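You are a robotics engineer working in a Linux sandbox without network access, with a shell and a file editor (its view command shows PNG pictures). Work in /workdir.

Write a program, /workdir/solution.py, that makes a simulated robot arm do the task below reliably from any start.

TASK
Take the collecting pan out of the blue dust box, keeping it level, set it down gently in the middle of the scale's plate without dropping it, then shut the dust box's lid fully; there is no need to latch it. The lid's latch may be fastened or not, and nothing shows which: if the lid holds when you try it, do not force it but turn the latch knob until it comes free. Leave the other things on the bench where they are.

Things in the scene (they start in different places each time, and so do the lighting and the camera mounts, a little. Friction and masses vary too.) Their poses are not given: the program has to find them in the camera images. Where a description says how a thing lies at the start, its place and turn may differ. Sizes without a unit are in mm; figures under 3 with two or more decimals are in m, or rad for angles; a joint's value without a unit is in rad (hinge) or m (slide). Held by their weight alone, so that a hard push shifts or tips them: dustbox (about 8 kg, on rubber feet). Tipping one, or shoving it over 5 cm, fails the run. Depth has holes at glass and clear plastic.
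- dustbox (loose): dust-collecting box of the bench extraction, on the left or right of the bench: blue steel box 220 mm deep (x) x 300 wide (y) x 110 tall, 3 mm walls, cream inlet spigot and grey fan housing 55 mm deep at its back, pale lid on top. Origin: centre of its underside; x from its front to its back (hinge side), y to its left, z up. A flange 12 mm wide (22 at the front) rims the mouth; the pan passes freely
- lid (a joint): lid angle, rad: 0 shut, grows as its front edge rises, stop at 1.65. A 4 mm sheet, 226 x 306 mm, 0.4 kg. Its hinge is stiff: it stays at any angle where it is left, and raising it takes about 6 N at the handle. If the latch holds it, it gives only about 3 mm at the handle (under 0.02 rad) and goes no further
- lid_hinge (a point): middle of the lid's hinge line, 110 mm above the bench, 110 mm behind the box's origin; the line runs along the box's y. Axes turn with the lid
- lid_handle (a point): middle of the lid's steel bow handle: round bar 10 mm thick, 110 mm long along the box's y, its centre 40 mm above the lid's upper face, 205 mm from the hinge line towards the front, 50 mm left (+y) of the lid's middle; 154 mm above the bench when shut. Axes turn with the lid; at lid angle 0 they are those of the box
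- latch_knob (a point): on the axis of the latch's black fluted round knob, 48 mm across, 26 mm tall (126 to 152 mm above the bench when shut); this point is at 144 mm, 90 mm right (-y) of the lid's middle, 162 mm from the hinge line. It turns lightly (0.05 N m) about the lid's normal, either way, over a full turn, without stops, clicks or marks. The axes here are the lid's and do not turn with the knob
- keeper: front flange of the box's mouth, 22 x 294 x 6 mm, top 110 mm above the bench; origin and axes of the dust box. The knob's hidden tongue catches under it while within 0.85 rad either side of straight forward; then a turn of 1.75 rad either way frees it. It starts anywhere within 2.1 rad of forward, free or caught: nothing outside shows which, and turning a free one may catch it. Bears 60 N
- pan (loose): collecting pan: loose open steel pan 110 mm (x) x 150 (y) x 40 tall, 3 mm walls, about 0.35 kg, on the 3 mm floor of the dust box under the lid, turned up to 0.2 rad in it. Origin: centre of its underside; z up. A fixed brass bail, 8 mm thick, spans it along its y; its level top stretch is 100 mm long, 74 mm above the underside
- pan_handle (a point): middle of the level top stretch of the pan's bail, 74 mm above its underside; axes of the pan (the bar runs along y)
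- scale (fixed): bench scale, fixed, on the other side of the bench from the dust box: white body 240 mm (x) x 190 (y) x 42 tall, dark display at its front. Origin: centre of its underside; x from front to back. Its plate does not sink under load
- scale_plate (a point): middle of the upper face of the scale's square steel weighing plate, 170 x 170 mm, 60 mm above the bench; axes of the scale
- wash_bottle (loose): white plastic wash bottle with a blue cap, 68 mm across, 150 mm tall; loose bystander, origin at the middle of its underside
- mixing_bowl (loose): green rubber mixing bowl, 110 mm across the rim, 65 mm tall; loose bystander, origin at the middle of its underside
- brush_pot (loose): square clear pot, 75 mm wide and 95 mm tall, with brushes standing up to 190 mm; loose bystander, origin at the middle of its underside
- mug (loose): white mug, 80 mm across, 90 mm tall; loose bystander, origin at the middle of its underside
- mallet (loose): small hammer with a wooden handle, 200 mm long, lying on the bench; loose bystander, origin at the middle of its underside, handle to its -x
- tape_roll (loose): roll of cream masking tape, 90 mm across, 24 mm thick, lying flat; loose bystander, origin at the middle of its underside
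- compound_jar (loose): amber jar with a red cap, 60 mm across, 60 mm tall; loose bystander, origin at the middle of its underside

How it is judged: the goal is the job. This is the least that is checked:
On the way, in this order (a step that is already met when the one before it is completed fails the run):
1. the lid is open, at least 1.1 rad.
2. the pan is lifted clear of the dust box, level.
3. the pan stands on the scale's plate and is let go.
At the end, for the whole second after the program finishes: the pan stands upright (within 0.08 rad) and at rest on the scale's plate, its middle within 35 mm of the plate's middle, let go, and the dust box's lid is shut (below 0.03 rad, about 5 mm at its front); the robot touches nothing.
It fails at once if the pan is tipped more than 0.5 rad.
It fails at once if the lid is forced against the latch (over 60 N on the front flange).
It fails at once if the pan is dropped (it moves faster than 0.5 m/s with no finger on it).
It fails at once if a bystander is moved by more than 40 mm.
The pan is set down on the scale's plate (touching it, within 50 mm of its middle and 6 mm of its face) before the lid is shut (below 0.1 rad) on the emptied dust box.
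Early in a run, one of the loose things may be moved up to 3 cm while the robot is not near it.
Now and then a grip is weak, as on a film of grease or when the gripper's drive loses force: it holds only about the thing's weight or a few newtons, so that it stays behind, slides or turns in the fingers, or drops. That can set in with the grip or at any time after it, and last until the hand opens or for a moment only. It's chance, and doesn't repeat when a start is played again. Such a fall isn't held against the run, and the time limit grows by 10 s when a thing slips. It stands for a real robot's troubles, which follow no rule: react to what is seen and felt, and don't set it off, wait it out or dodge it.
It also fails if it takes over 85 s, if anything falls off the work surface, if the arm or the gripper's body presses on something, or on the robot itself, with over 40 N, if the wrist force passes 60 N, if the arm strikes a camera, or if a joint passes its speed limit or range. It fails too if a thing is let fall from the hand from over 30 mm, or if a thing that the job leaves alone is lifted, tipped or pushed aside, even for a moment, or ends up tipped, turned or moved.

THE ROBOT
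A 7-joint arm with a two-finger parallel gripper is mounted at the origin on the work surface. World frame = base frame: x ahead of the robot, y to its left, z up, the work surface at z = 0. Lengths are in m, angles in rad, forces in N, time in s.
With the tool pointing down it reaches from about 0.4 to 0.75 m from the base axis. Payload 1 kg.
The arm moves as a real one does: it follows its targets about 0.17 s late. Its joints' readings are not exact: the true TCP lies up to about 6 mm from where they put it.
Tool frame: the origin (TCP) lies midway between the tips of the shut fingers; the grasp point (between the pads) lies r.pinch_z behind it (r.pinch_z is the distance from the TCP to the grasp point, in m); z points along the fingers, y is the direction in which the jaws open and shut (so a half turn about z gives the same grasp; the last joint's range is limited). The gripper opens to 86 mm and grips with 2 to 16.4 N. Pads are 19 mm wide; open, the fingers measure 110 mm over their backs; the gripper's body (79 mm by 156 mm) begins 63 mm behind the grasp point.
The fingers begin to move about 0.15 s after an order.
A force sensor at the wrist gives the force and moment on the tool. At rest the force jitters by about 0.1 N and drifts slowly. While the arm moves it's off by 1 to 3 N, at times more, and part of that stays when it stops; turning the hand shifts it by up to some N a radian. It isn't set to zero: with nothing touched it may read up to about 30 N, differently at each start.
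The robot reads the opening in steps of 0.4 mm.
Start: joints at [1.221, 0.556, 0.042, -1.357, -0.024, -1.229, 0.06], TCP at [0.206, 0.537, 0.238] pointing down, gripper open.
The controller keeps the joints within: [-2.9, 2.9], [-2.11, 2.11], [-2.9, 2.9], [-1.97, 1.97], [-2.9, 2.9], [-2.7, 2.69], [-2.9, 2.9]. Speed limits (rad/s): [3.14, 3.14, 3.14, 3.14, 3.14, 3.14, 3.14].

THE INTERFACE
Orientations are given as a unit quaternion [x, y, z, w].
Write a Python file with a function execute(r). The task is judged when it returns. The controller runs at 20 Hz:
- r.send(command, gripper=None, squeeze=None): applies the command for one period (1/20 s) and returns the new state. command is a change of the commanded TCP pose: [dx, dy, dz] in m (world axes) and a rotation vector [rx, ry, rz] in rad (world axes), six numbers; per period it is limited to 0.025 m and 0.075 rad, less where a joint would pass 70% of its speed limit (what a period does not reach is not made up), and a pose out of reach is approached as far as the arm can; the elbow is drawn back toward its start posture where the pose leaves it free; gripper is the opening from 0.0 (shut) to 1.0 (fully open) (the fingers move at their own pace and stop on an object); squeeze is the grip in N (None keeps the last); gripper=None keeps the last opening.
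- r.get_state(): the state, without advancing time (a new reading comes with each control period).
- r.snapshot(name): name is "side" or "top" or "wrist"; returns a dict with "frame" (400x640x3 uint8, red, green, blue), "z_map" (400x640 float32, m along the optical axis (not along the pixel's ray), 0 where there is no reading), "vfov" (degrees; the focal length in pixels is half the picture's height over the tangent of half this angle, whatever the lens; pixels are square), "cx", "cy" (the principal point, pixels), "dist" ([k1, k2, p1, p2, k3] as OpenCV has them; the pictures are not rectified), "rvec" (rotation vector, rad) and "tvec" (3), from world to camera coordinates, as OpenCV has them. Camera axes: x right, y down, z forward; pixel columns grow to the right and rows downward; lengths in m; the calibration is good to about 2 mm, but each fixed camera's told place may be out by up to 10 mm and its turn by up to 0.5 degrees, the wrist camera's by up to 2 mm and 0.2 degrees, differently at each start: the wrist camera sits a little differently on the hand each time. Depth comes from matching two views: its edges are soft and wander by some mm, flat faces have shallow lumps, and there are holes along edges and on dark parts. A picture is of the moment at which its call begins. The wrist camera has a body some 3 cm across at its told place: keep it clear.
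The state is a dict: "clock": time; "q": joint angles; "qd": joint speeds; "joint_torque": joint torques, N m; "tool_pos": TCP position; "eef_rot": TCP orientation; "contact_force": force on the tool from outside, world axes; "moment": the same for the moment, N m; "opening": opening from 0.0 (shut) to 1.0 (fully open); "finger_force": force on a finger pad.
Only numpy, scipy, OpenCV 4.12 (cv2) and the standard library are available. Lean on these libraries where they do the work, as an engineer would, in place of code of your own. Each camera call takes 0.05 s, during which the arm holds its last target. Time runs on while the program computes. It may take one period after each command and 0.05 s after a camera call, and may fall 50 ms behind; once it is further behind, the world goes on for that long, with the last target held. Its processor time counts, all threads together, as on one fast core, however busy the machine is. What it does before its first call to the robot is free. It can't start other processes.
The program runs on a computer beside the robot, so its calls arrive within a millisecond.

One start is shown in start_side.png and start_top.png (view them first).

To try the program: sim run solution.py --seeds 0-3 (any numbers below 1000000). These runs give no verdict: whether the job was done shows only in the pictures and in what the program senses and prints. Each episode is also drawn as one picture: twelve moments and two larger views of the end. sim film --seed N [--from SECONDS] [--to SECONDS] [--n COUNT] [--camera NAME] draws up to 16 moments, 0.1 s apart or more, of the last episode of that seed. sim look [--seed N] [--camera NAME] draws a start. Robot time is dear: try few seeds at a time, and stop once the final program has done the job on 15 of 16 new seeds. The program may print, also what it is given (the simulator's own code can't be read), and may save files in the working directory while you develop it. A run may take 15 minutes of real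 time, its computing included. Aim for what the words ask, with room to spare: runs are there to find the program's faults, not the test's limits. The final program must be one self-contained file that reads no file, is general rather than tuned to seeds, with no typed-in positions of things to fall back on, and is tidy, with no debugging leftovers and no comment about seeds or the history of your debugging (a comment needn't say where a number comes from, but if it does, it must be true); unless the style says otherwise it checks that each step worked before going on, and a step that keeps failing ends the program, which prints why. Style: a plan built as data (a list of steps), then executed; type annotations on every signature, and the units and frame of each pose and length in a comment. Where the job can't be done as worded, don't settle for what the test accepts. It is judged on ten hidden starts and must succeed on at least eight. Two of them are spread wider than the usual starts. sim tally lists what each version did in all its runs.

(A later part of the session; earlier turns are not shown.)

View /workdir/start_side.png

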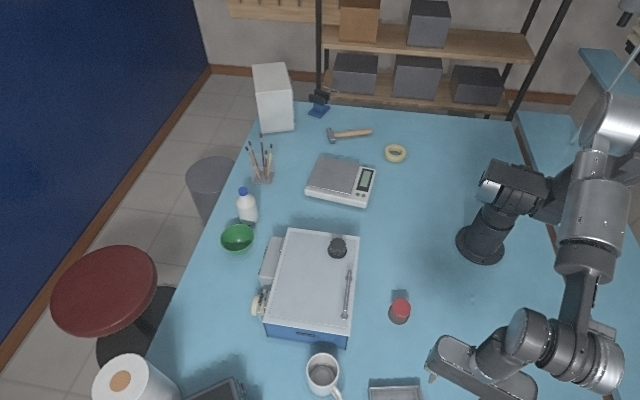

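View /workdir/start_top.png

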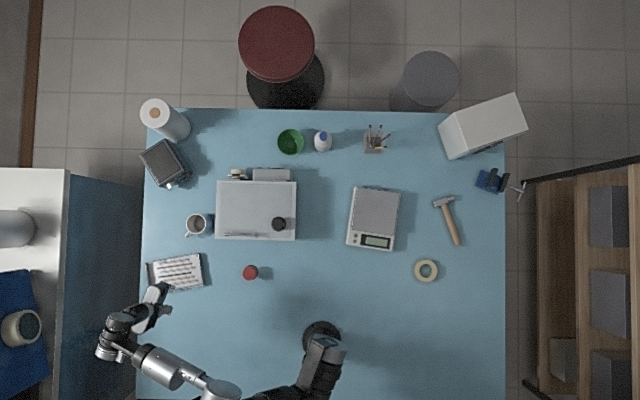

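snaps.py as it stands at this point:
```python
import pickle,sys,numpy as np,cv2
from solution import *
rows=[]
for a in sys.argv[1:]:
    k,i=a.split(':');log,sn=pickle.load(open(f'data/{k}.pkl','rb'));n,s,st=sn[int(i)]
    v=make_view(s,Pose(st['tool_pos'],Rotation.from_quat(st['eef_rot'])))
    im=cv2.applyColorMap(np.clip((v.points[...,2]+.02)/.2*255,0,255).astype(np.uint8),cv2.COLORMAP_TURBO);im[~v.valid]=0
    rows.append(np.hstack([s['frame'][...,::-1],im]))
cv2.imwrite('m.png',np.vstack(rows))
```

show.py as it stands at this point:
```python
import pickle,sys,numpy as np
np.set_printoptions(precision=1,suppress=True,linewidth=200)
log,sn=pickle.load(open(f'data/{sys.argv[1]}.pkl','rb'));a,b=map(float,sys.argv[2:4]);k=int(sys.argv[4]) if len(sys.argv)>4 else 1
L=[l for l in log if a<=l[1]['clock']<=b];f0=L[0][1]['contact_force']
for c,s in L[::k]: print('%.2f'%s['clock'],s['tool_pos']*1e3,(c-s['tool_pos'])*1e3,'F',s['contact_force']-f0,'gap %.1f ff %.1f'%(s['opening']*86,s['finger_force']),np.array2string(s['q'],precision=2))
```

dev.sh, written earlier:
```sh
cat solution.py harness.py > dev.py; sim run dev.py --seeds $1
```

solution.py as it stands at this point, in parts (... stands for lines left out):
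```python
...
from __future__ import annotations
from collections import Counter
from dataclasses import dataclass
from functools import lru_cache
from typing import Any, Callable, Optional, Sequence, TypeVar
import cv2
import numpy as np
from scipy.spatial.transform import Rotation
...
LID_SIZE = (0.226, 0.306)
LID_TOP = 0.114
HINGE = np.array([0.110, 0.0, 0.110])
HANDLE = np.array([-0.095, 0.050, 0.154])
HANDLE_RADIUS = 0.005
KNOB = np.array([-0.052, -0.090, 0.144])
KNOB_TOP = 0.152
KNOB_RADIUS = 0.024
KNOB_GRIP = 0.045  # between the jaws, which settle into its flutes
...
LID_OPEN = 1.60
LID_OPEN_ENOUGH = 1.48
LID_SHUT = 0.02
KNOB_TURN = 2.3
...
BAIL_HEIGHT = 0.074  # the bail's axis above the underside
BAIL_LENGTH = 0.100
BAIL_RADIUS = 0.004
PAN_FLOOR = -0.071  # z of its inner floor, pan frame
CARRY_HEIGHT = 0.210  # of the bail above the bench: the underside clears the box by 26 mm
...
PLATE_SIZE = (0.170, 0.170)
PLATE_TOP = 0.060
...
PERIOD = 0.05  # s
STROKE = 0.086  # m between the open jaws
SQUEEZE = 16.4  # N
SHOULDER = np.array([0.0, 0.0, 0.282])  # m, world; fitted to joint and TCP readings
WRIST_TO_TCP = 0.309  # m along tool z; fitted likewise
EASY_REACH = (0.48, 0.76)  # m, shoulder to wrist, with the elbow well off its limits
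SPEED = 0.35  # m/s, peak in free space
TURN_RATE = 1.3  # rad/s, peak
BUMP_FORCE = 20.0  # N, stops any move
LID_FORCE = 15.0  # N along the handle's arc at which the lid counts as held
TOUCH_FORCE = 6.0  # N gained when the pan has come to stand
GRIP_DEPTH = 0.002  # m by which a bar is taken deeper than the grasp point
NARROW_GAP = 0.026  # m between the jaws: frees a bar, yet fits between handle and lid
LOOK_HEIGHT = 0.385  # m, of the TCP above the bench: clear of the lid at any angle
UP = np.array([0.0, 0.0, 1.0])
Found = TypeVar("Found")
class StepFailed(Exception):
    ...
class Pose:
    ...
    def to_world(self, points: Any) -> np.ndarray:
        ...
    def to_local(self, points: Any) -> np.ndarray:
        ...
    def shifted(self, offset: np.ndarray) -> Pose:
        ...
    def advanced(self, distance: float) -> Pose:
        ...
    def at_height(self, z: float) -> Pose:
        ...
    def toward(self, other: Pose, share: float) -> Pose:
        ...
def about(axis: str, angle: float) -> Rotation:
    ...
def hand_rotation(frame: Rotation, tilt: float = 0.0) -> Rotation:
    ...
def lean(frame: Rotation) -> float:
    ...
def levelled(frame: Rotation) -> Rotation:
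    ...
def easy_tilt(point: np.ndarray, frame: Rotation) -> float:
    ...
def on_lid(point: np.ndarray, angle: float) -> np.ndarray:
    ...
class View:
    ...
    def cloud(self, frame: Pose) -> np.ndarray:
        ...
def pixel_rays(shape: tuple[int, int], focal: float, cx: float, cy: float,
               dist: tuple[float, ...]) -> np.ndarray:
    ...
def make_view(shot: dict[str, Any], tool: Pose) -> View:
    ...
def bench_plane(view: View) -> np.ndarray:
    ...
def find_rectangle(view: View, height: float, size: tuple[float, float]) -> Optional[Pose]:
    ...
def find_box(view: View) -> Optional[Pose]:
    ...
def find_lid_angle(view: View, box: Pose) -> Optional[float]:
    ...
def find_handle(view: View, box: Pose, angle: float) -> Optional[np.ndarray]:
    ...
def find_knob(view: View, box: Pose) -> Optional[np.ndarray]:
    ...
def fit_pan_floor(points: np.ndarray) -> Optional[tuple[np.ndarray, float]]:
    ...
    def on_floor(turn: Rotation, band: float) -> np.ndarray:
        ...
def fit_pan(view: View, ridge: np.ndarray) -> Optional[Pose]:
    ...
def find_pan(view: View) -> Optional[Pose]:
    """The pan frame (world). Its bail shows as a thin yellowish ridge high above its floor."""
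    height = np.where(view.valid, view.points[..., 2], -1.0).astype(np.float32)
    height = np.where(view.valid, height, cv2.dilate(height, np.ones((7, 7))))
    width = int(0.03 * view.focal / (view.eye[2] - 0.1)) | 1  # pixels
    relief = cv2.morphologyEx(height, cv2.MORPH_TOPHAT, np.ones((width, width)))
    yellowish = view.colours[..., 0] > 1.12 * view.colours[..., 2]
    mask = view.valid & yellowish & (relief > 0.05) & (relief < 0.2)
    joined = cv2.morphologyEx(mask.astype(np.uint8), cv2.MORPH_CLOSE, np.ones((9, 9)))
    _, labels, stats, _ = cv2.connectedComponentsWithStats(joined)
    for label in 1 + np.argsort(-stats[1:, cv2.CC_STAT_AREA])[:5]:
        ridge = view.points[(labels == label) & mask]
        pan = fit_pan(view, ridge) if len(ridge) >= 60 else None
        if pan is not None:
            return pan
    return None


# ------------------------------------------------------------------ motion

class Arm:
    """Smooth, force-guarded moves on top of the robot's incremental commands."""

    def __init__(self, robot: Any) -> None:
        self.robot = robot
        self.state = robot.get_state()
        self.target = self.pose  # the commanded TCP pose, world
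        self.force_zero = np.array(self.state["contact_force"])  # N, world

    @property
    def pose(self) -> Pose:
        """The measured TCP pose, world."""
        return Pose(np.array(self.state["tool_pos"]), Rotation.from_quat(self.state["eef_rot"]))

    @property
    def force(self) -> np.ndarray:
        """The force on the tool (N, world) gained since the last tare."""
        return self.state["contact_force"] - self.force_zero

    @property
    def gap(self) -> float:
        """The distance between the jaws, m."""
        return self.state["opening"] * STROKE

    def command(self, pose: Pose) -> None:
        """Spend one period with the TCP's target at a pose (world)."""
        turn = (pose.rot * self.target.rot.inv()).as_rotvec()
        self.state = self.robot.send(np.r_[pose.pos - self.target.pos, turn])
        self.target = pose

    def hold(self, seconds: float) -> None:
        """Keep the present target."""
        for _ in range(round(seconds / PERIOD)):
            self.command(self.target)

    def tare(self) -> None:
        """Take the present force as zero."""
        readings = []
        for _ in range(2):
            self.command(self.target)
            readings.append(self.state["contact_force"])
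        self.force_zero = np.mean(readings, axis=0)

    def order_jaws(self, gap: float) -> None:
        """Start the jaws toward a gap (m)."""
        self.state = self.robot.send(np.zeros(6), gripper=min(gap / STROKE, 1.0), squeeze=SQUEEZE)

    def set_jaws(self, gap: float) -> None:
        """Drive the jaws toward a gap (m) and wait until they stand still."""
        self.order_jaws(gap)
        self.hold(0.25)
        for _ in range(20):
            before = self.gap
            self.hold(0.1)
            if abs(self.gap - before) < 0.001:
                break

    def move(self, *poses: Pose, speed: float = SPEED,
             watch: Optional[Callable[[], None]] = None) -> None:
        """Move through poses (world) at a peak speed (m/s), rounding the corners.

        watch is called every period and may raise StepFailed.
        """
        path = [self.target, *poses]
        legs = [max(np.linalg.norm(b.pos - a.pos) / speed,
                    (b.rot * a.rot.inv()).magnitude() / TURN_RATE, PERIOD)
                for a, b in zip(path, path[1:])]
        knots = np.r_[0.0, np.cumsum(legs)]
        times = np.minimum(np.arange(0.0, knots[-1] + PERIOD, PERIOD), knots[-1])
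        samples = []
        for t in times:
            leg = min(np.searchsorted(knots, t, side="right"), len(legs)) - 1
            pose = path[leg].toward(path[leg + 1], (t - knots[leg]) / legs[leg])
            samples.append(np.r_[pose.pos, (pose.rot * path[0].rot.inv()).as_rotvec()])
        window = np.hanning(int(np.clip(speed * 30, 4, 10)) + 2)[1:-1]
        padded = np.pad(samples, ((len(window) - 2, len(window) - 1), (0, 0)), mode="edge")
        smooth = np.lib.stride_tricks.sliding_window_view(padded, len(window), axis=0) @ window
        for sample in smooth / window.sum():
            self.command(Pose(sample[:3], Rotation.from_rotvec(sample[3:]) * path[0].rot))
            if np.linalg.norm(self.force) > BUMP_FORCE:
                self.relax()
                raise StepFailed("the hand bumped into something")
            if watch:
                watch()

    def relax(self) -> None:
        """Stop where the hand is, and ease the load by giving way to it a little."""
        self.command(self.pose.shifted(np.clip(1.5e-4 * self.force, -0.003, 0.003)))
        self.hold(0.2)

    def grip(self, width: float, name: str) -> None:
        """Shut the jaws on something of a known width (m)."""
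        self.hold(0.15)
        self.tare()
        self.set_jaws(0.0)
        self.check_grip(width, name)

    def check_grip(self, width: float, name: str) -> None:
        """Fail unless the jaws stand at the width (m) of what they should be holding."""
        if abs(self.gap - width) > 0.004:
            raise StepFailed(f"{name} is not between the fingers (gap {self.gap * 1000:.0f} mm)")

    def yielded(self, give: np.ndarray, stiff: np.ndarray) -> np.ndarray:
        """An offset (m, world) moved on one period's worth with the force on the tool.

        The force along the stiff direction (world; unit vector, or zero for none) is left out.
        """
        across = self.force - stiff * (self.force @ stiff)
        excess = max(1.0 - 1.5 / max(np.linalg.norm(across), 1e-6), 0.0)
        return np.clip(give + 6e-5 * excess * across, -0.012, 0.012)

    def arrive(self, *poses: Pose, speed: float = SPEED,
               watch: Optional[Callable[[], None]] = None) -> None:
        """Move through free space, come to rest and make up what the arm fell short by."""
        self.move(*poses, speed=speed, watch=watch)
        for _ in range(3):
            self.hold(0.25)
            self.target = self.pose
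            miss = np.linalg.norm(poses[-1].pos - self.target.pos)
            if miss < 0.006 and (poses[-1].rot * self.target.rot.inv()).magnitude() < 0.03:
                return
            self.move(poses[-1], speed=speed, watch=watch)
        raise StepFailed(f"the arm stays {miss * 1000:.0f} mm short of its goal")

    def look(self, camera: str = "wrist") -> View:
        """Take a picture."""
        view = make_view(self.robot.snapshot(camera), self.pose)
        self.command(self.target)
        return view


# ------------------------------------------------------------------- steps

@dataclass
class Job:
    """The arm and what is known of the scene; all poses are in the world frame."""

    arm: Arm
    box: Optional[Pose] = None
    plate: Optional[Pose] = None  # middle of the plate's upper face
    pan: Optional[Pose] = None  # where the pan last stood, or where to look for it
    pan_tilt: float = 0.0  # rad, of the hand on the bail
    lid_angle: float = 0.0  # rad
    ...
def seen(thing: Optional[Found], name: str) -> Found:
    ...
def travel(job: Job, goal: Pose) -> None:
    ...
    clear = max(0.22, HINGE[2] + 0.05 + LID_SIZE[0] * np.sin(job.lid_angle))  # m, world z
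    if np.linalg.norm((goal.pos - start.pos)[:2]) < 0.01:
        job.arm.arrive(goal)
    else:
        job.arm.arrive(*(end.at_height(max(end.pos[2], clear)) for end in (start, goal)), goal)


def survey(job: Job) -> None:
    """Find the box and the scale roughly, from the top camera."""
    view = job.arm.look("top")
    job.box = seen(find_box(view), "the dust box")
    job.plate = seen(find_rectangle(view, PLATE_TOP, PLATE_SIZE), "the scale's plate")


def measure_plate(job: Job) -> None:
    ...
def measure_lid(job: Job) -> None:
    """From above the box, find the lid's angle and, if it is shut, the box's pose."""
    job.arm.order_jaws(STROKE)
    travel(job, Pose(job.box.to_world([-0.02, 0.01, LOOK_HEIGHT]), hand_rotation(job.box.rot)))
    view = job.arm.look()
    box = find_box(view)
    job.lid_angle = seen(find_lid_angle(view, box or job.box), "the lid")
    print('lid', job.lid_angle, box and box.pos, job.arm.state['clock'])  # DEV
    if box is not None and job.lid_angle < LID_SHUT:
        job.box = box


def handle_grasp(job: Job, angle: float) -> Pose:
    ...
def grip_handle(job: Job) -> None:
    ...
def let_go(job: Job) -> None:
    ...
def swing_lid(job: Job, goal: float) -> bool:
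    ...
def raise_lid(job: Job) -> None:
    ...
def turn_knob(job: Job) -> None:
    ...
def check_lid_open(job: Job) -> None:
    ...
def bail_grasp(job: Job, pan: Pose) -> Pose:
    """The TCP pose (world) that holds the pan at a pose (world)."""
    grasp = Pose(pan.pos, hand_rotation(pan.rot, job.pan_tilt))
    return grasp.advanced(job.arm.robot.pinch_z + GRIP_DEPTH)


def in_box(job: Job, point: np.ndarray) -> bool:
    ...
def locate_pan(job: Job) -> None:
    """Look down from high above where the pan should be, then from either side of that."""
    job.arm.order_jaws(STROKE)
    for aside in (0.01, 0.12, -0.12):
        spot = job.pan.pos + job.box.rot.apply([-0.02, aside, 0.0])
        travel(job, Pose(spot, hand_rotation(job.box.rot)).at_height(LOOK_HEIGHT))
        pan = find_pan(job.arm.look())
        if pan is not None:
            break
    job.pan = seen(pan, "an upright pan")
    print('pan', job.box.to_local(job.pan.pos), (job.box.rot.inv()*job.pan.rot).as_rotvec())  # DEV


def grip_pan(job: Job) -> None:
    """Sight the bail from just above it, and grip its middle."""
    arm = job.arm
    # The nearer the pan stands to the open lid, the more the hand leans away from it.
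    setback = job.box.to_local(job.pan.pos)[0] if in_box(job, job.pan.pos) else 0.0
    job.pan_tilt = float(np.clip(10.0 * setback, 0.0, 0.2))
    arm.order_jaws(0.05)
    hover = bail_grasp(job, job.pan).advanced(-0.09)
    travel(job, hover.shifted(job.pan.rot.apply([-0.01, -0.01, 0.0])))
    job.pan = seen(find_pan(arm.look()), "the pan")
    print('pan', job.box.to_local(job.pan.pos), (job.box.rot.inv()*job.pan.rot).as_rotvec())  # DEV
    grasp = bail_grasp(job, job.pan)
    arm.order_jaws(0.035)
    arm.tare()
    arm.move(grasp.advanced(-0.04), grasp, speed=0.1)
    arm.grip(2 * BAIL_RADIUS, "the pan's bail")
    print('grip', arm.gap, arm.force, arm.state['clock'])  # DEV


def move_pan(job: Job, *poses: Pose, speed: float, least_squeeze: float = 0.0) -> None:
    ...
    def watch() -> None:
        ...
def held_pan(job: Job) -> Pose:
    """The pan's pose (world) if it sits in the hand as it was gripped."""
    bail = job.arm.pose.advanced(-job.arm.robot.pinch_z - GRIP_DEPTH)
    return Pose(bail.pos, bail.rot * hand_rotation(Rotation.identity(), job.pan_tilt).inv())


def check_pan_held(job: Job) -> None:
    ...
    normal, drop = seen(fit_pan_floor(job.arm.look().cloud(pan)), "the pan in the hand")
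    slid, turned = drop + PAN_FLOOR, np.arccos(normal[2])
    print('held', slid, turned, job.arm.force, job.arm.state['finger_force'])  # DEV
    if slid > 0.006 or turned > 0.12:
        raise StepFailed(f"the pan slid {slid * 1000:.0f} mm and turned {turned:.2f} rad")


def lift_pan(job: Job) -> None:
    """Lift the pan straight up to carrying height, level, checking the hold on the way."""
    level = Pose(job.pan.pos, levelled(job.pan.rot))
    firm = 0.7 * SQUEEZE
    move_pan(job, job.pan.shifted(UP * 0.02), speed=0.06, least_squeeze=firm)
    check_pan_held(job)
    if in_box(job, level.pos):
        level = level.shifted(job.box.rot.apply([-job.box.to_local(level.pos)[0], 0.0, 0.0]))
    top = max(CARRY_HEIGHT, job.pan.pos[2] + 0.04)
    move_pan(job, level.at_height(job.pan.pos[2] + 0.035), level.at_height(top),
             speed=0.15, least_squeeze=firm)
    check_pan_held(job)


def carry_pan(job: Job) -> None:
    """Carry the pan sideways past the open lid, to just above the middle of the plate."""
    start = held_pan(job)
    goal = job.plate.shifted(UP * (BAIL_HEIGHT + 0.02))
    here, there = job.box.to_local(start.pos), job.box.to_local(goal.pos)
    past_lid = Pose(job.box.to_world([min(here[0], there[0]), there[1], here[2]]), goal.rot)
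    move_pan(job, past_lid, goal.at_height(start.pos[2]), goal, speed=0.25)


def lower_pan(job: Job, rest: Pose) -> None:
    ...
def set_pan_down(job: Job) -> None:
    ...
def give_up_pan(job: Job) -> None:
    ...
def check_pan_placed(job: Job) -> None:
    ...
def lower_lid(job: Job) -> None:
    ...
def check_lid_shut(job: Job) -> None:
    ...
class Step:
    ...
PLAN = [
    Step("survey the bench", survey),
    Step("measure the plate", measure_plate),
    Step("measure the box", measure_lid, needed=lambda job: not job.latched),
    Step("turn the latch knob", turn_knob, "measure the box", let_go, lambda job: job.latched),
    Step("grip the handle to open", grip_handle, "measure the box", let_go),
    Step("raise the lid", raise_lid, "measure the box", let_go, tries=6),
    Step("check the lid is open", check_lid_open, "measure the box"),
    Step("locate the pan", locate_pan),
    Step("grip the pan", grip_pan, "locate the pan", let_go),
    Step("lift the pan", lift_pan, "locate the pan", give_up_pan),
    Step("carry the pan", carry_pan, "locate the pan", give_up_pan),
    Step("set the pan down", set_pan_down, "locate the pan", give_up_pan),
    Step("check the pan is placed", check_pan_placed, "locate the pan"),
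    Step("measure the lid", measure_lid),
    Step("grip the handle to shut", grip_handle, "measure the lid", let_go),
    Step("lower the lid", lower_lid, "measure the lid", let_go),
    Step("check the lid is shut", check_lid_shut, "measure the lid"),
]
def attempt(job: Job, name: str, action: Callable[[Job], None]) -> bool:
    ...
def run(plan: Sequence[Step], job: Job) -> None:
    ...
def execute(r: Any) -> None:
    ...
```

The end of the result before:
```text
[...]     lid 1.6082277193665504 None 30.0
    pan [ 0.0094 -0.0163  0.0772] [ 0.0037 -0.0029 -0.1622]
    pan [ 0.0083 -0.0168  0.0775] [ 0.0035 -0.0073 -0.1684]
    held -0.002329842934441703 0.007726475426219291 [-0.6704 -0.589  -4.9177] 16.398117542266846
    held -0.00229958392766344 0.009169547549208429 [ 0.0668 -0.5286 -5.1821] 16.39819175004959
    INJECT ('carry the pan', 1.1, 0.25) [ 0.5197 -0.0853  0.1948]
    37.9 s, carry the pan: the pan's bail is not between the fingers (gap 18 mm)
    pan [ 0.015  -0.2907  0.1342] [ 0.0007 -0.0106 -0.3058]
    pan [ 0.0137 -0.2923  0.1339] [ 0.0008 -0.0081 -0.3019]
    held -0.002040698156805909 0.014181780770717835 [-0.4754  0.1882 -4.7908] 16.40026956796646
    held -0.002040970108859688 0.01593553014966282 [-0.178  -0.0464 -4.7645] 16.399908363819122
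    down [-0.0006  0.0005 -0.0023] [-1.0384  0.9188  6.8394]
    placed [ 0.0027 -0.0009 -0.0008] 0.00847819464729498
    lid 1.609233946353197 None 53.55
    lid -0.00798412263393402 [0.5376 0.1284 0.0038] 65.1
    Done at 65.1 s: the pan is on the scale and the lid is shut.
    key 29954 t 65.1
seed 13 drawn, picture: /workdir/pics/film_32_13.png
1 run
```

```bash
cd /workdir; python3 snaps.py 48879:-2 48879:-1 94111:14 94111:15; python3 show.py 94111 35 37.2 2;python3 show.py 94111 46.2 47.8 2
```

View /workdir/m.png

```text
35.00 [ 557.4 -107.2   62.2] [  1.9 -12.    0.4] F [0. 0. 0.] gap 7.6 ff 16.4 [-0.15  0.75  0.   -1.58 -0.   -0.81 -1.51]
35.10 [ 557.4 -107.2   62.2] [  1.9 -12.    0.9] F [-0.2 -0.1  0.3] gap 7.6 ff 16.4 [-0.15  0.75  0.   -1.58 -0.   -0.81 -1.51]
35.20 [ 557.4 -107.2   62.3] [  1.9 -12.    4.9] F [-0.3 -0.   0.4] gap 7.6 ff 16.4 [-0.15  0.75  0.   -1.58 -0.   -0.81 -1.51]
35.30 [ 557.2 -107.1   62.3] [  2.1 -12.1  10.9] F [ 1.4 -0.5 -0.8] gap 7.6 ff 16.4 [-0.15  0.75  0.   -1.58 -0.   -0.81 -1.51]
35.40 [ 552.2 -106.    62.9] [  7.1 -13.2  16.1] F [-1.2 -0.2 -5.7] gap 7.6 ff 16.4 [-0.15  0.75  0.   -1.58 -0.   -0.82 -1.51]
35.50 [ 552.2 -106.3   69.6] [  7.1 -12.9  12.8] F [-1.   0.3 -4.2] gap 7.6 ff 16.4 [-0.15  0.74  0.   -1.58 -0.   -0.83 -1.51]
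35.60 [ 556.4 -106.9   77.1] [  2.9 -12.3   5.6] F [ 0.8  0.2 -3.7] gap 7.6 ff 16.4 [-0.15  0.73  0.   -1.57 -0.   -0.84 -1.51]
35.70 [ 556.7 -106.8   80.1] [  2.6 -12.4   2.5] F [ 0.3  0.  -3.6] gap 7.6 ff 16.4 [-0.15  0.72  0.   -1.57 -0.   -0.85 -1.51]
35.85 [ 556.6 -106.9   81. ] [  3.6 -12.4   2.1] F [ 0.2 -0.4 -3.6] gap 7.6 ff 16.4 [-0.15  0.72  0.   -1.57 -0.   -0.85 -1.51]
35.95 [ 557.5 -106.9   82.1] [ 11.9 -13.5   5.5] F [-0.3 -0.4 -4.4] gap 7.6 ff 16.4 [-0.15  0.72  0.   -1.56 -0.   -0.85 -1.51]
36.05 [ 563.1 -106.8   87.7] [ 19.3 -15.    6.7] F [-1.5 -0.6 -4.7] gap 7.6 ff 16.4 [-0.15  0.72  0.   -1.54 -0.01 -0.88 -1.51]
36.15 [ 577.1 -105.9   95.7] [ 12.2 -16.7   9.4] F [ 0.6 -0.4 -4.1] gap 7.6 ff 16.4 [-0.15  0.73  0.01 -1.49 -0.01 -0.91 -1.51]
36.25 [ 584.3 -106.8  103.1] [  5.5 -15.8  16.6] F [ 0.6 -0.7 -5.4] gap 7.6 ff 16.4 [-0.15  0.73  0.02 -1.46 -0.02 -0.94 -1.5 ]
36.35 [ 585.8 -109.   110.9] [  4.  -13.7  23.8] F [ 0.8 -2.3 -6.3] gap 7.6 ff 16.4 [-0.16  0.73  0.02 -1.44 -0.02 -0.98 -1.5 ]
36.45 [ 586.4 -110.   124. ] [  3.4 -12.7  25.8] F [ 0.1 -1.8 -4.3] gap 7.6 ff 16.4 [-0.16  0.72  0.02 -1.42 -0.02 -1.01 -1.5 ]
36.55 [ 587.5 -107.4  138.3] [  2.4 -15.3  26.4] F [ 0.5 -0.9 -6.2] gap 7.6 ff 16.4 [-0.16  0.7   0.03 -1.4  -0.02 -1.04 -1.5 ]
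36.65 [ 588.5 -108.7  154.6] [  1.4 -14.   25.2] F [ 0.6 -1.7 -3.7] gap 7.6 ff 16.4 [-0.16  0.69  0.03 -1.38 -0.02 -1.08 -1.5 ]
36.75 [ 588.1 -107.1  169. ] [  1.8 -15.6  23.3] F [ 0.6 -0.1 -3.7] gap 7.6 ff 16.4 [-0.16  0.67  0.03 -1.37 -0.02 -1.11 -1.5 ]
36.85 [ 589.  -107.   182.8] [  0.8 -15.6  12.7] F [ 0.2 -1.4 -3.2] gap 7.6 ff 16.4 [-0.16  0.66  0.04 -1.35 -0.02 -1.14 -1.5 ]
36.95 [ 589.1 -108.6  191.1] [  0.8 -14.1   4.5] F [-0.1 -0.3 -3.4] gap 7.6 ff 16.4 [-0.16  0.65  0.04 -1.34 -0.03 -1.16 -1.5 ]
37.10 [ 587.7 -109.4  193.2] [  2.2 -13.3   2.4] F [ 0.   0.1 -3.8] gap 7.6 ff 16.4 [-0.17  0.64  0.04 -1.34 -0.03 -1.17 -1.49]
37.20 [ 587.8 -109.9  193.6] [  0.6 -10.7  -1.9] F [ 0.3 -0.2 -3.6] gap 7.6 ff 16.4 [-0.17  0.64  0.04 -1.34 -0.03 -1.17 -1.49]
46.20 [ 558.  -106.9   72.1] [  1.9 -12.2  -9.9] F [0. 0. 0.] gap 35.0 ff 0.0 [-0.15  0.74  0.   -1.57 -0.01 -0.83 -1.51]
46.30 [ 557.5 -106.8   64.8] [  2.4 -12.3  -3.1] F [-1.1 -0.7 -0.3] gap 35.0 ff 0.0 [-0.15  0.75  0.   -1.57 -0.01 -0.82 -1.51]
46.40 [ 557.9 -106.9   62.3] [  2.  -12.1  -0.5] F [-1.2 -0.3 -0.4] gap 35.0 ff 0.0 [-0.15  0.75  0.   -1.57 -0.01 -0.81 -1.51]
46.50 [ 558.4 -107.    61.9] [  1.5 -12.1  -0.1] F [-0.9 -0.2 -0.3] gap 35.0 ff 0.0 [-0.15  0.75  0.   -1.57 -0.01 -0.81 -1.51]
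46.60 [ 558.4 -107.    61.6] [  1.4 -12.    0.1] F [-1.  -0.1 -0.2] gap 35.0 ff 0.0 [-0.15  0.75  0.   -1.57 -0.01 -0.81 -1.51]
46.70 [ 558.4 -107.    61.5] [  1.5 -12.1   0.3] F [-1.  -0.2 -0.2] gap 31.0 ff 0.0 [-0.15  0.75  0.   -1.57 -0.01 -0.81 -1.51]
46.80 [ 558.3 -107.    61.4] [  1.6 -12.1   0.4] F [-1.  -0.3 -0.3] gap 15.2 ff 0.0 [-0.15  0.75  0.   -1.57 -0.01 -0.81 -1.51]
46.90 [ 558.1 -107.    61.3] [  1.7 -12.1   0.4] F [-1.3  0.   0.3] gap 7.6 ff 16.4 [-0.15  0.75  0.   -1.57 -0.01 -0.81 -1.51]
47.00 [ 558.1 -107.    61.3] [  1.7 -12.1   0.4] F [-1.1 -0.2  0.6] gap 7.6 ff 16.4 [-0.15  0.75  0.   -1.57 -0.01 -0.81 -1.51]
47.10 [ 558.2 -107.    61.3] [  1.7 -12.    2.3] F [-1.3 -0.   0.6] gap 7.6 ff 16.4 [-0.15  0.75  0.   -1.57 -0.01 -0.81 -1.51]
47.20 [ 558.1 -107.    61.3] [  1.7 -12.    7.9] F [-0.8 -0.   0.1] gap 7.6 ff 16.4 [-0.15  0.75  0.   -1.57 -0.01 -0.81 -1.51]
47.30 [ 555.9 -106.6   61.4] [  4.  -12.4  13.9] F [-0.  -0.4 -2.7] gap 7.6 ff 16.4 [-0.15  0.75  0.   -1.57 -0.01 -0.82 -1.51]
47.40 [ 552.4 -106.1   65.1] [  7.4 -12.9  15.2] F [-2.  -0.6 -4.2] gap 7.6 ff 16.4 [-0.15  0.75  0.   -1.58 -0.01 -0.83 -1.51]
47.50 [ 554.7 -106.4   72.7] [  5.1 -12.6   9. ] F [-1.5  1.1 -3.5] gap 7.6 ff 16.4 [-0.15  0.74  0.   -1.57 -0.01 -0.84 -1.51]
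47.60 [ 556.6 -107.    78.3] [  3.3 -12.    3.4] F [-1.8  0.9  9.7] gap 5.8 ff 17.3 [-0.15  0.73  0.   -1.56 -0.01 -0.85 -1.51]
47.70 [ 559.3 -107.9   81.5] [ -0.4 -11.1  -1.9] F [0.3 0.1 1.9] gap 0.7 ff 1.2 [-0.15  0.72  0.   -1.56 -0.01 -0.85 -1.51]
47.80 [ 558.7 -107.5   81.4] [  0.2 -11.4  -1.7] F [-1.4 -0.   1.2] gap 0.4 ff 0.9 [-0.15  0.73  0.   -1.56 -0.01 -0.85 -1.51]
```

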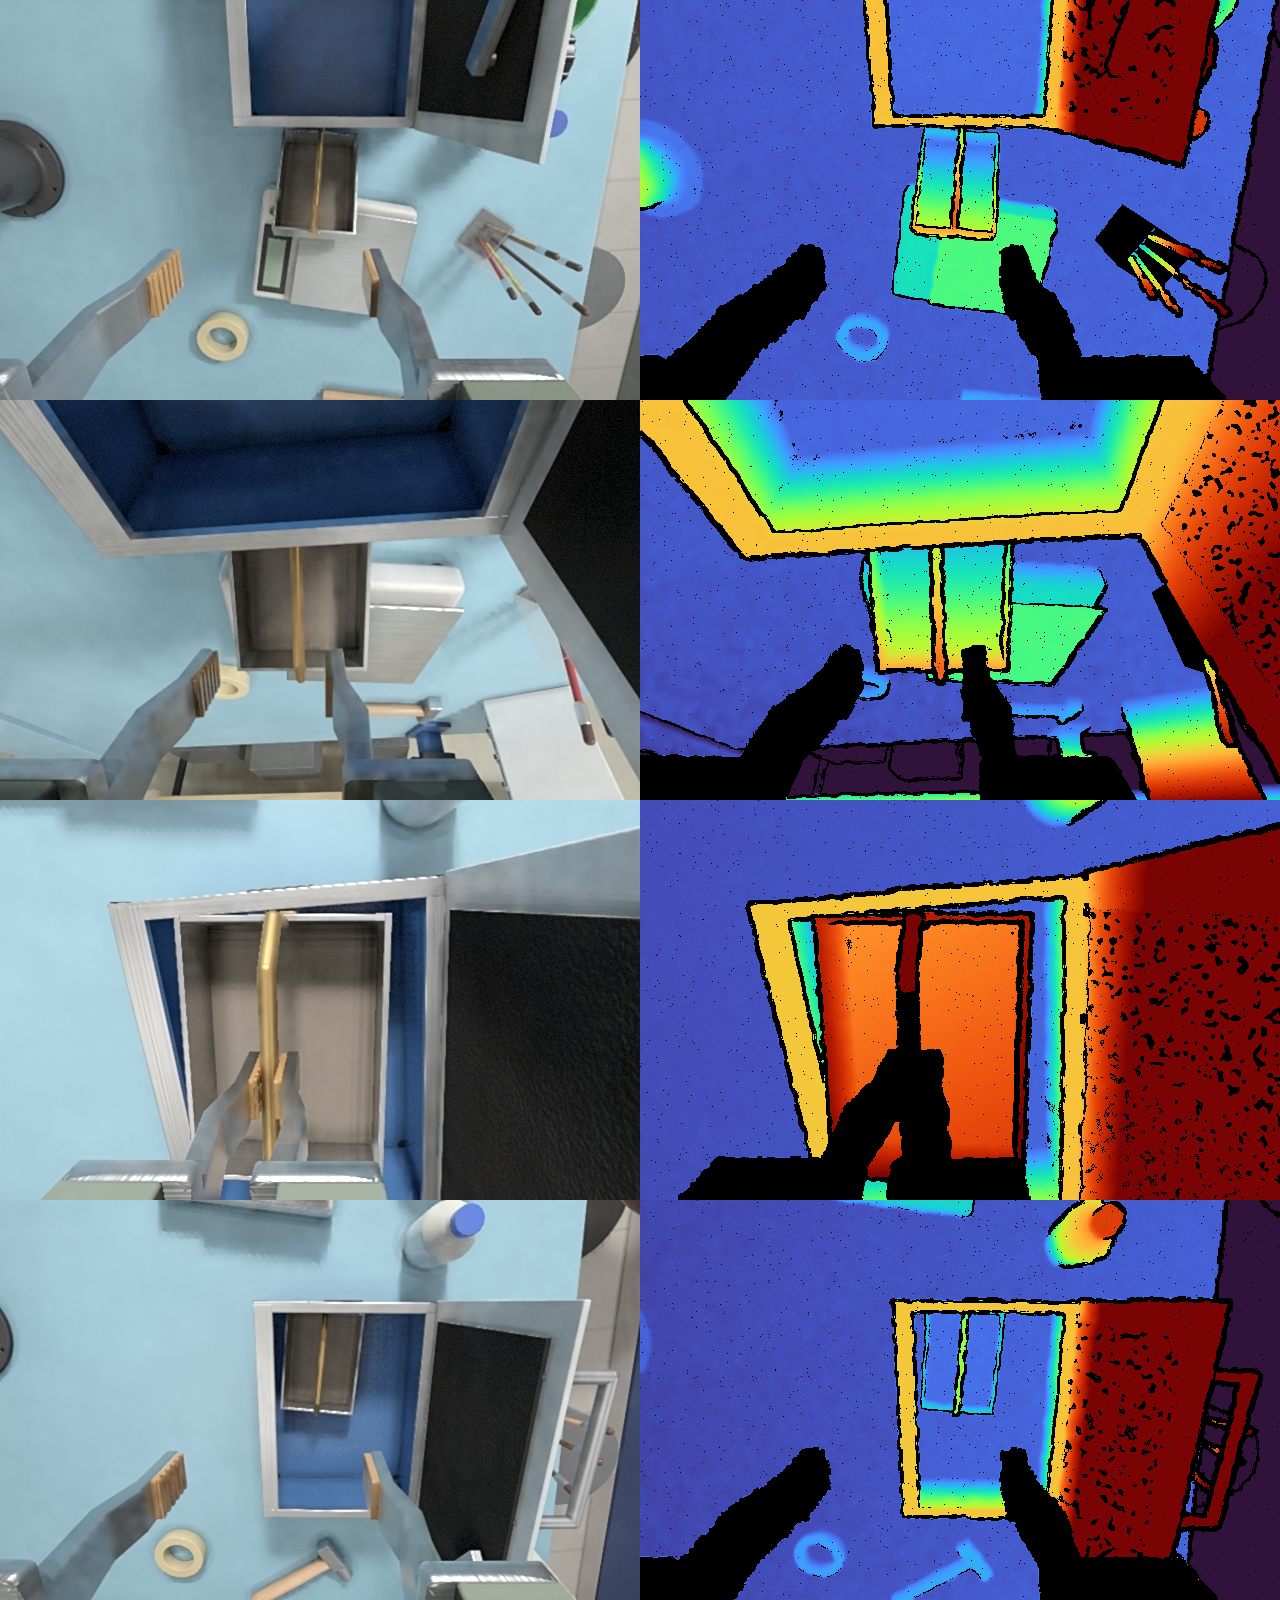

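```bash
cd /workdir; python3 - <<'E'
s=open('solution.py').read()
def rep(a,b):
    global s
    assert a in s,a
    s=s.replace(a,b)
rep("    pan_tilt: float = 0.0  # rad, of the hand on the bail\n","    hand_on_pan: Optional[Rotation] = None  # the tool's orientation in the pan frame\n")
rep("Pose(pan.pos, hand_rotation(pan.rot, job.pan_tilt))","Pose(pan.pos, pan.rot * job.hand_on_pan)")
rep("bail.rot * hand_rotation(Rotation.identity(), job.pan_tilt).inv()","bail.rot * job.hand_on_pan.inv()")
a=s.index('def grip_pan');b=s.index("    print('pan'",a)
s=s[:a]+'''def grip_pan(job: Job) -> None:
    """Sight the bail from just above it, if nothing hides it there, and grip its middle."""
    arm = job.arm
    # The nearer the pan stands to the open lid, the more the hand leans away from it.
    setback = job.box.to_local(job.pan.pos)[0] if in_box(job, job.pan.pos) else 0.0
    tilt = float(np.clip(10.0 * setback, 0.0, 0.2))
    # A pan that has fallen askew is met halfway, so the hand leans as much once it is level.
    halfway = job.pan.toward(Pose(job.pan.pos, levelled(job.pan.rot)), 0.5).rot
    job.hand_on_pan = job.pan.rot.inv() * hand_rotation(halfway, tilt)
    arm.order_jaws(0.05)
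    hover = bail_grasp(job, job.pan).advanced(-0.09)
    travel(job, hover.shifted(job.pan.rot.apply([-0.01, -0.01, 0.0])))
    job.pan = find_pan(arm.look()) or job.pan
'''+s[b:]
a=s.index('def lift_pan');b=s.index("def carry_pan")
s=s[:a]+'''def lift_pan(job: Job) -> None:
    """Lift the pan to carrying height, clear of the box's flange, checking the hold on the way."""
    firm = 0.7 * SQUEEZE
    pan = job.pan.shifted(UP * 0.02)
    move_pan(job, pan, speed=0.06, least_squeeze=firm)
    check_pan_held(job)
    if in_box(job, pan.pos):
        _, y, z = job.box.to_local(pan.pos)
        pan = Pose(job.box.to_world([0.0, np.clip(y, -0.025, 0.025), z + 0.005]), pan.rot)
    top = pan.at_height(max(CARRY_HEIGHT + 0.06 * lean(pan.rot), pan.pos[2] + 0.02))
    move_pan(job, pan, top, Pose(top.pos, levelled(top.rot)), speed=0.15, least_squeeze=firm)
    check_pan_held(job)


'''+s[b:]
rep('''def survey(''','''def look_from_above(job: Job, point: np.ndarray) -> View:
    """Take a wrist picture, jaws wide, from high above a point (m, world)."""
    spot = np.array([*point[:2], LOOK_HEIGHT]) + job.box.rot.apply([-0.02, 0.01, 0.0])
    job.arm.order_jaws(STROKE)
    travel(job, Pose(spot, hand_rotation(job.box.rot, easy_tilt(spot, job.box.rot))))
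    return job.arm.look()


def survey(''')
rep('''    job.arm.order_jaws(STROKE)
    travel(job, Pose(job.box.to_world([-0.02, 0.01, LOOK_HEIGHT]), hand_rotation(job.box.rot)))
    view = job.arm.look()
''','''    view = look_from_above(job, job.box.pos)
''')
rep('''    job.arm.order_jaws(STROKE)
    for aside in (0.01, 0.12, -0.12):
        spot = job.pan.pos + job.box.rot.apply([-0.02, aside, 0.0])
        travel(job, Pose(spot, hand_rotation(job.box.rot)).at_height(LOOK_HEIGHT))
        pan = find_pan(job.arm.look())
''','''    for aside in (0.0, 0.12, -0.12):
        pan = find_pan(look_from_above(job, job.pan.pos + job.box.rot.apply([0.0, aside, 0.0])))
''')
open('solution.py','w').write(s)
E
cat solution.py > probe3.py; cat >> probe3.py <<'E'
def execute(r):
    np.set_printoptions(precision=3,suppress=True)
    a=Arm(r);I=Rotation.identity()
    def go(p,rot):
        try: a.arrive(Pose(np.array(p),rot));e='ok'
        except StepFailed as x: e=x
        print(p,e,a.pose.pos-p,(a.pose.rot*rot.inv()).as_rotvec(),a.state['q'],a.state['clock'])
    go([.35,.15,.25],hand_rotation(I))
    for x in (.35,.32):
        go([x,.15,.137],hand_rotation(I))
        a.move(Pose(np.array([x,.15,.137]),hand_rotation(about('z',-2.3))));a.hold(.3);print(a.pose.pos,a.state['q'])
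        go([x,.15,.2],hand_rotation(I))
    go([.5,.15,.386],hand_rotation(I))
    go([.79,.25,.386],hand_rotation(I,.4))
    go([.79,.25,.355],hand_rotation(I,.4))
    go([.81,.25,.305],hand_rotation(I,.4))
E
sim run probe3.py --seeds 0; sh dev.sh 12 "('carry the pan',0.8,.25)"; sh dev.sh 10 "('carry the pan',0.9,.25)"
```

```text
seed 0: ran (21.5 s)
  peaks (forces smoothed over 0.04 s; joint_speed as a share of its limit): {'wrist_N': 1.73, 'joint_speed': 0.59}
  printed:
    [0.35, 0.15, 0.25] ok [0.001 0.001 0.003] [ 0.004 -0.008  0.001] [ 0.643  0.203 -0.202 -1.867  0.046 -1.068 -1.149] 1.9
    [0.35, 0.15, 0.137] ok [ 0.    -0.002 -0.002] [-0.002  0.005 -0.003] [ 0.81   0.483 -0.461 -1.962  0.301 -0.769 -1.393] 2.95
    [0.349 0.15  0.136] [ 1.093  0.816 -1.026 -1.844  0.842 -0.992  0.422]
    [0.35, 0.15, 0.2] ok [-0.     0.    -0.001] [-0.002 -0.001 -0.002] [ 0.902  0.399 -0.557 -1.869  0.254 -0.944 -1.338] 8.0
    [0.32, 0.15, 0.137] ok [-0.     0.001  0.001] [0.004 0.003 0.006] [ 1.055  0.581 -0.765 -1.963  0.556 -0.819 -1.601] 8.9
    [0.319 0.149 0.136] [ 1.184  1.01  -1.287 -1.887  1.081 -1.174  0.212]
    [0.32, 0.15, 0.2] ok [ 0.001 -0.001 -0.   ] [-0.004 -0.004 -0.006] [ 1.159  0.511 -0.884 -1.876  0.468 -0.976 -1.498] 13.95
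    [0.5, 0.15, 0.386] ok [-0.002 -0.    -0.005] [-0.002  0.009  0.004] [ 0.625  0.548 -0.55  -1.087  0.276 -1.584 -1.431] 15.4
    [0.79, 0.25, 0.386] ok [0.    0.003 0.   ] [-0.004 -0.003  0.004] [ 0.273  1.205 -0.909  0.213  0.809 -1.695 -1.168] 17.75
    [0.79, 0.25, 0.355] ok [-0.001  0.003  0.004] [ 0.003 -0.005  0.005] [ 0.419  1.098 -0.54  -0.158  0.381 -1.521 -1.26 ] 19.3
    [0.81, 0.25, 0.305] ok [-0.001  0.002 -0.003] [-0.001  0.003  0.002] [ 0.416  1.118 -0.359 -0.241  0.202 -1.42  -1.248] 20.2
seed 0 drawn, picture: /workdir/pics/film_33_0.png
1 run
seed 12: ran (55.25 s)
  peaks (forces smoothed over 0.04 s; joint_speed as a share of its limit): {'wrist_N': 19.42, 'joint_speed': 0.39}
  printed:
    lid -0.004136498272418965 [0.5196 0.1864 0.0015] 5.25
    lid 1.6160856317728758 None 16.2
    pan [ 0.0065 -0.0359  0.0746] [ 0.0022 -0.0063 -0.1589]
    pan [ 0.0054 -0.0376  0.0762] [ 0.0017 -0.0029 -0.161 ]
    held -0.0030624331729545012 0.0034179381158878867 [-0.5145 -0.5744 -3.6662] 16.40006124973297
    held -0.0030163002359369917 0.003255620247655534 [-0.0796  0.0847 -3.3948] 16.400386691093445
    INJECT ('carry the pan', 0.8, 0.25) [0.5054 0.0405 0.1951]
    23.9 s, carry the pan: the pan's bail is not between the fingers (gap 18 mm)
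    pan [-0.0088 -0.2034  0.1031] [-0.6208  0.0397 -0.179 ]
    pan [-0.0107 -0.2049  0.1057] [-0.6144  0.0357 -0.1864]
    held -0.00407122013110138 0.021446493278295245 [-0.3684 -3.3384 -3.1392] 16.406850814819336
    held -0.004066470482312776 0.004621045488108162 [ 0.6718 -0.9587 -2.342 ] 16.391328871250153
    down [-0.0014 -0.0017 -0.0032] [-1.3925  0.3339  6.4593]
    placed [-0.      0.0054 -0.    ] 0.006231550601438118
    lid 1.616392446681857 None 42.5
    lid -0.003623145818710316 [0.5192 0.1876 0.0015] 53.95
    Done at 54.0 s: the pan is on the scale and the lid is shut.
    key 48879 t 53.95
seed 12 drawn, picture: /workdir/pics/film_34_12.png
1 run
seed 10: ran (53.84 s, 0.14 s of it while the program computed)
  peaks (forces smoothed over 0.04 s; joint_speed as a share of its limit): {'wrist_N': 18.75, 'joint_speed': 0.37}
  printed:
    lid -0.0012624956667423234 [ 0.5426 -0.285   0.0017] 4.6917
    lid 1.608205609768629 None 15.5917
    pan [0.0079 0.0277 0.0766] [-0.006  -0.0007  0.0291]
    pan [0.0072 0.0266 0.0769] [-0.0042 -0.0029  0.0352]
    held -0.00355840156650461 0.0041926685772662 [-0.0117 -0.0569 -3.7562] 16.399833261966705
    held -0.0035756427509726213 0.007660711178191246 [ 0.0843 -0.0862 -3.6824] 16.3998743891716
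    INJECT ('carry the pan', 0.9, 0.25) [ 0.5438 -0.0949  0.1938]
    23.4 s, carry the pan: the pan's bail is not between the fingers (gap 18 mm)
    pan [-0.0435  0.2733  0.0727] [-0.0034 -0.002   0.2   ]
    pan [-0.0443  0.2729  0.0735] [-0.0002 -0.0028  0.2051]
    held -0.0023553269256933046 0.010351430835395315 [-0.5122 -0.3403 -3.4693] 16.400116682052612
    held -0.002364427684072551 0.0025363801698393353 [-0.5601  0.2915 -3.2059] 16.39973223209381
    down [-0.0006  0.0003 -0.0024] [-1.3542  0.1691  8.1892]
    placed [-0.0002 -0.0008 -0.0006] 0.003862642029302339
    lid 1.6117203280329704 None 41.2417
    lid -0.002642671018838881 [ 0.5412 -0.2852  0.0017] 52.5417
    Done at 52.5 s: the pan is on the scale and the lid is shut.
    key 40282 t 52.5417
seed 10 drawn, picture: /workdir/pics/film_35_10.png
1 run
```

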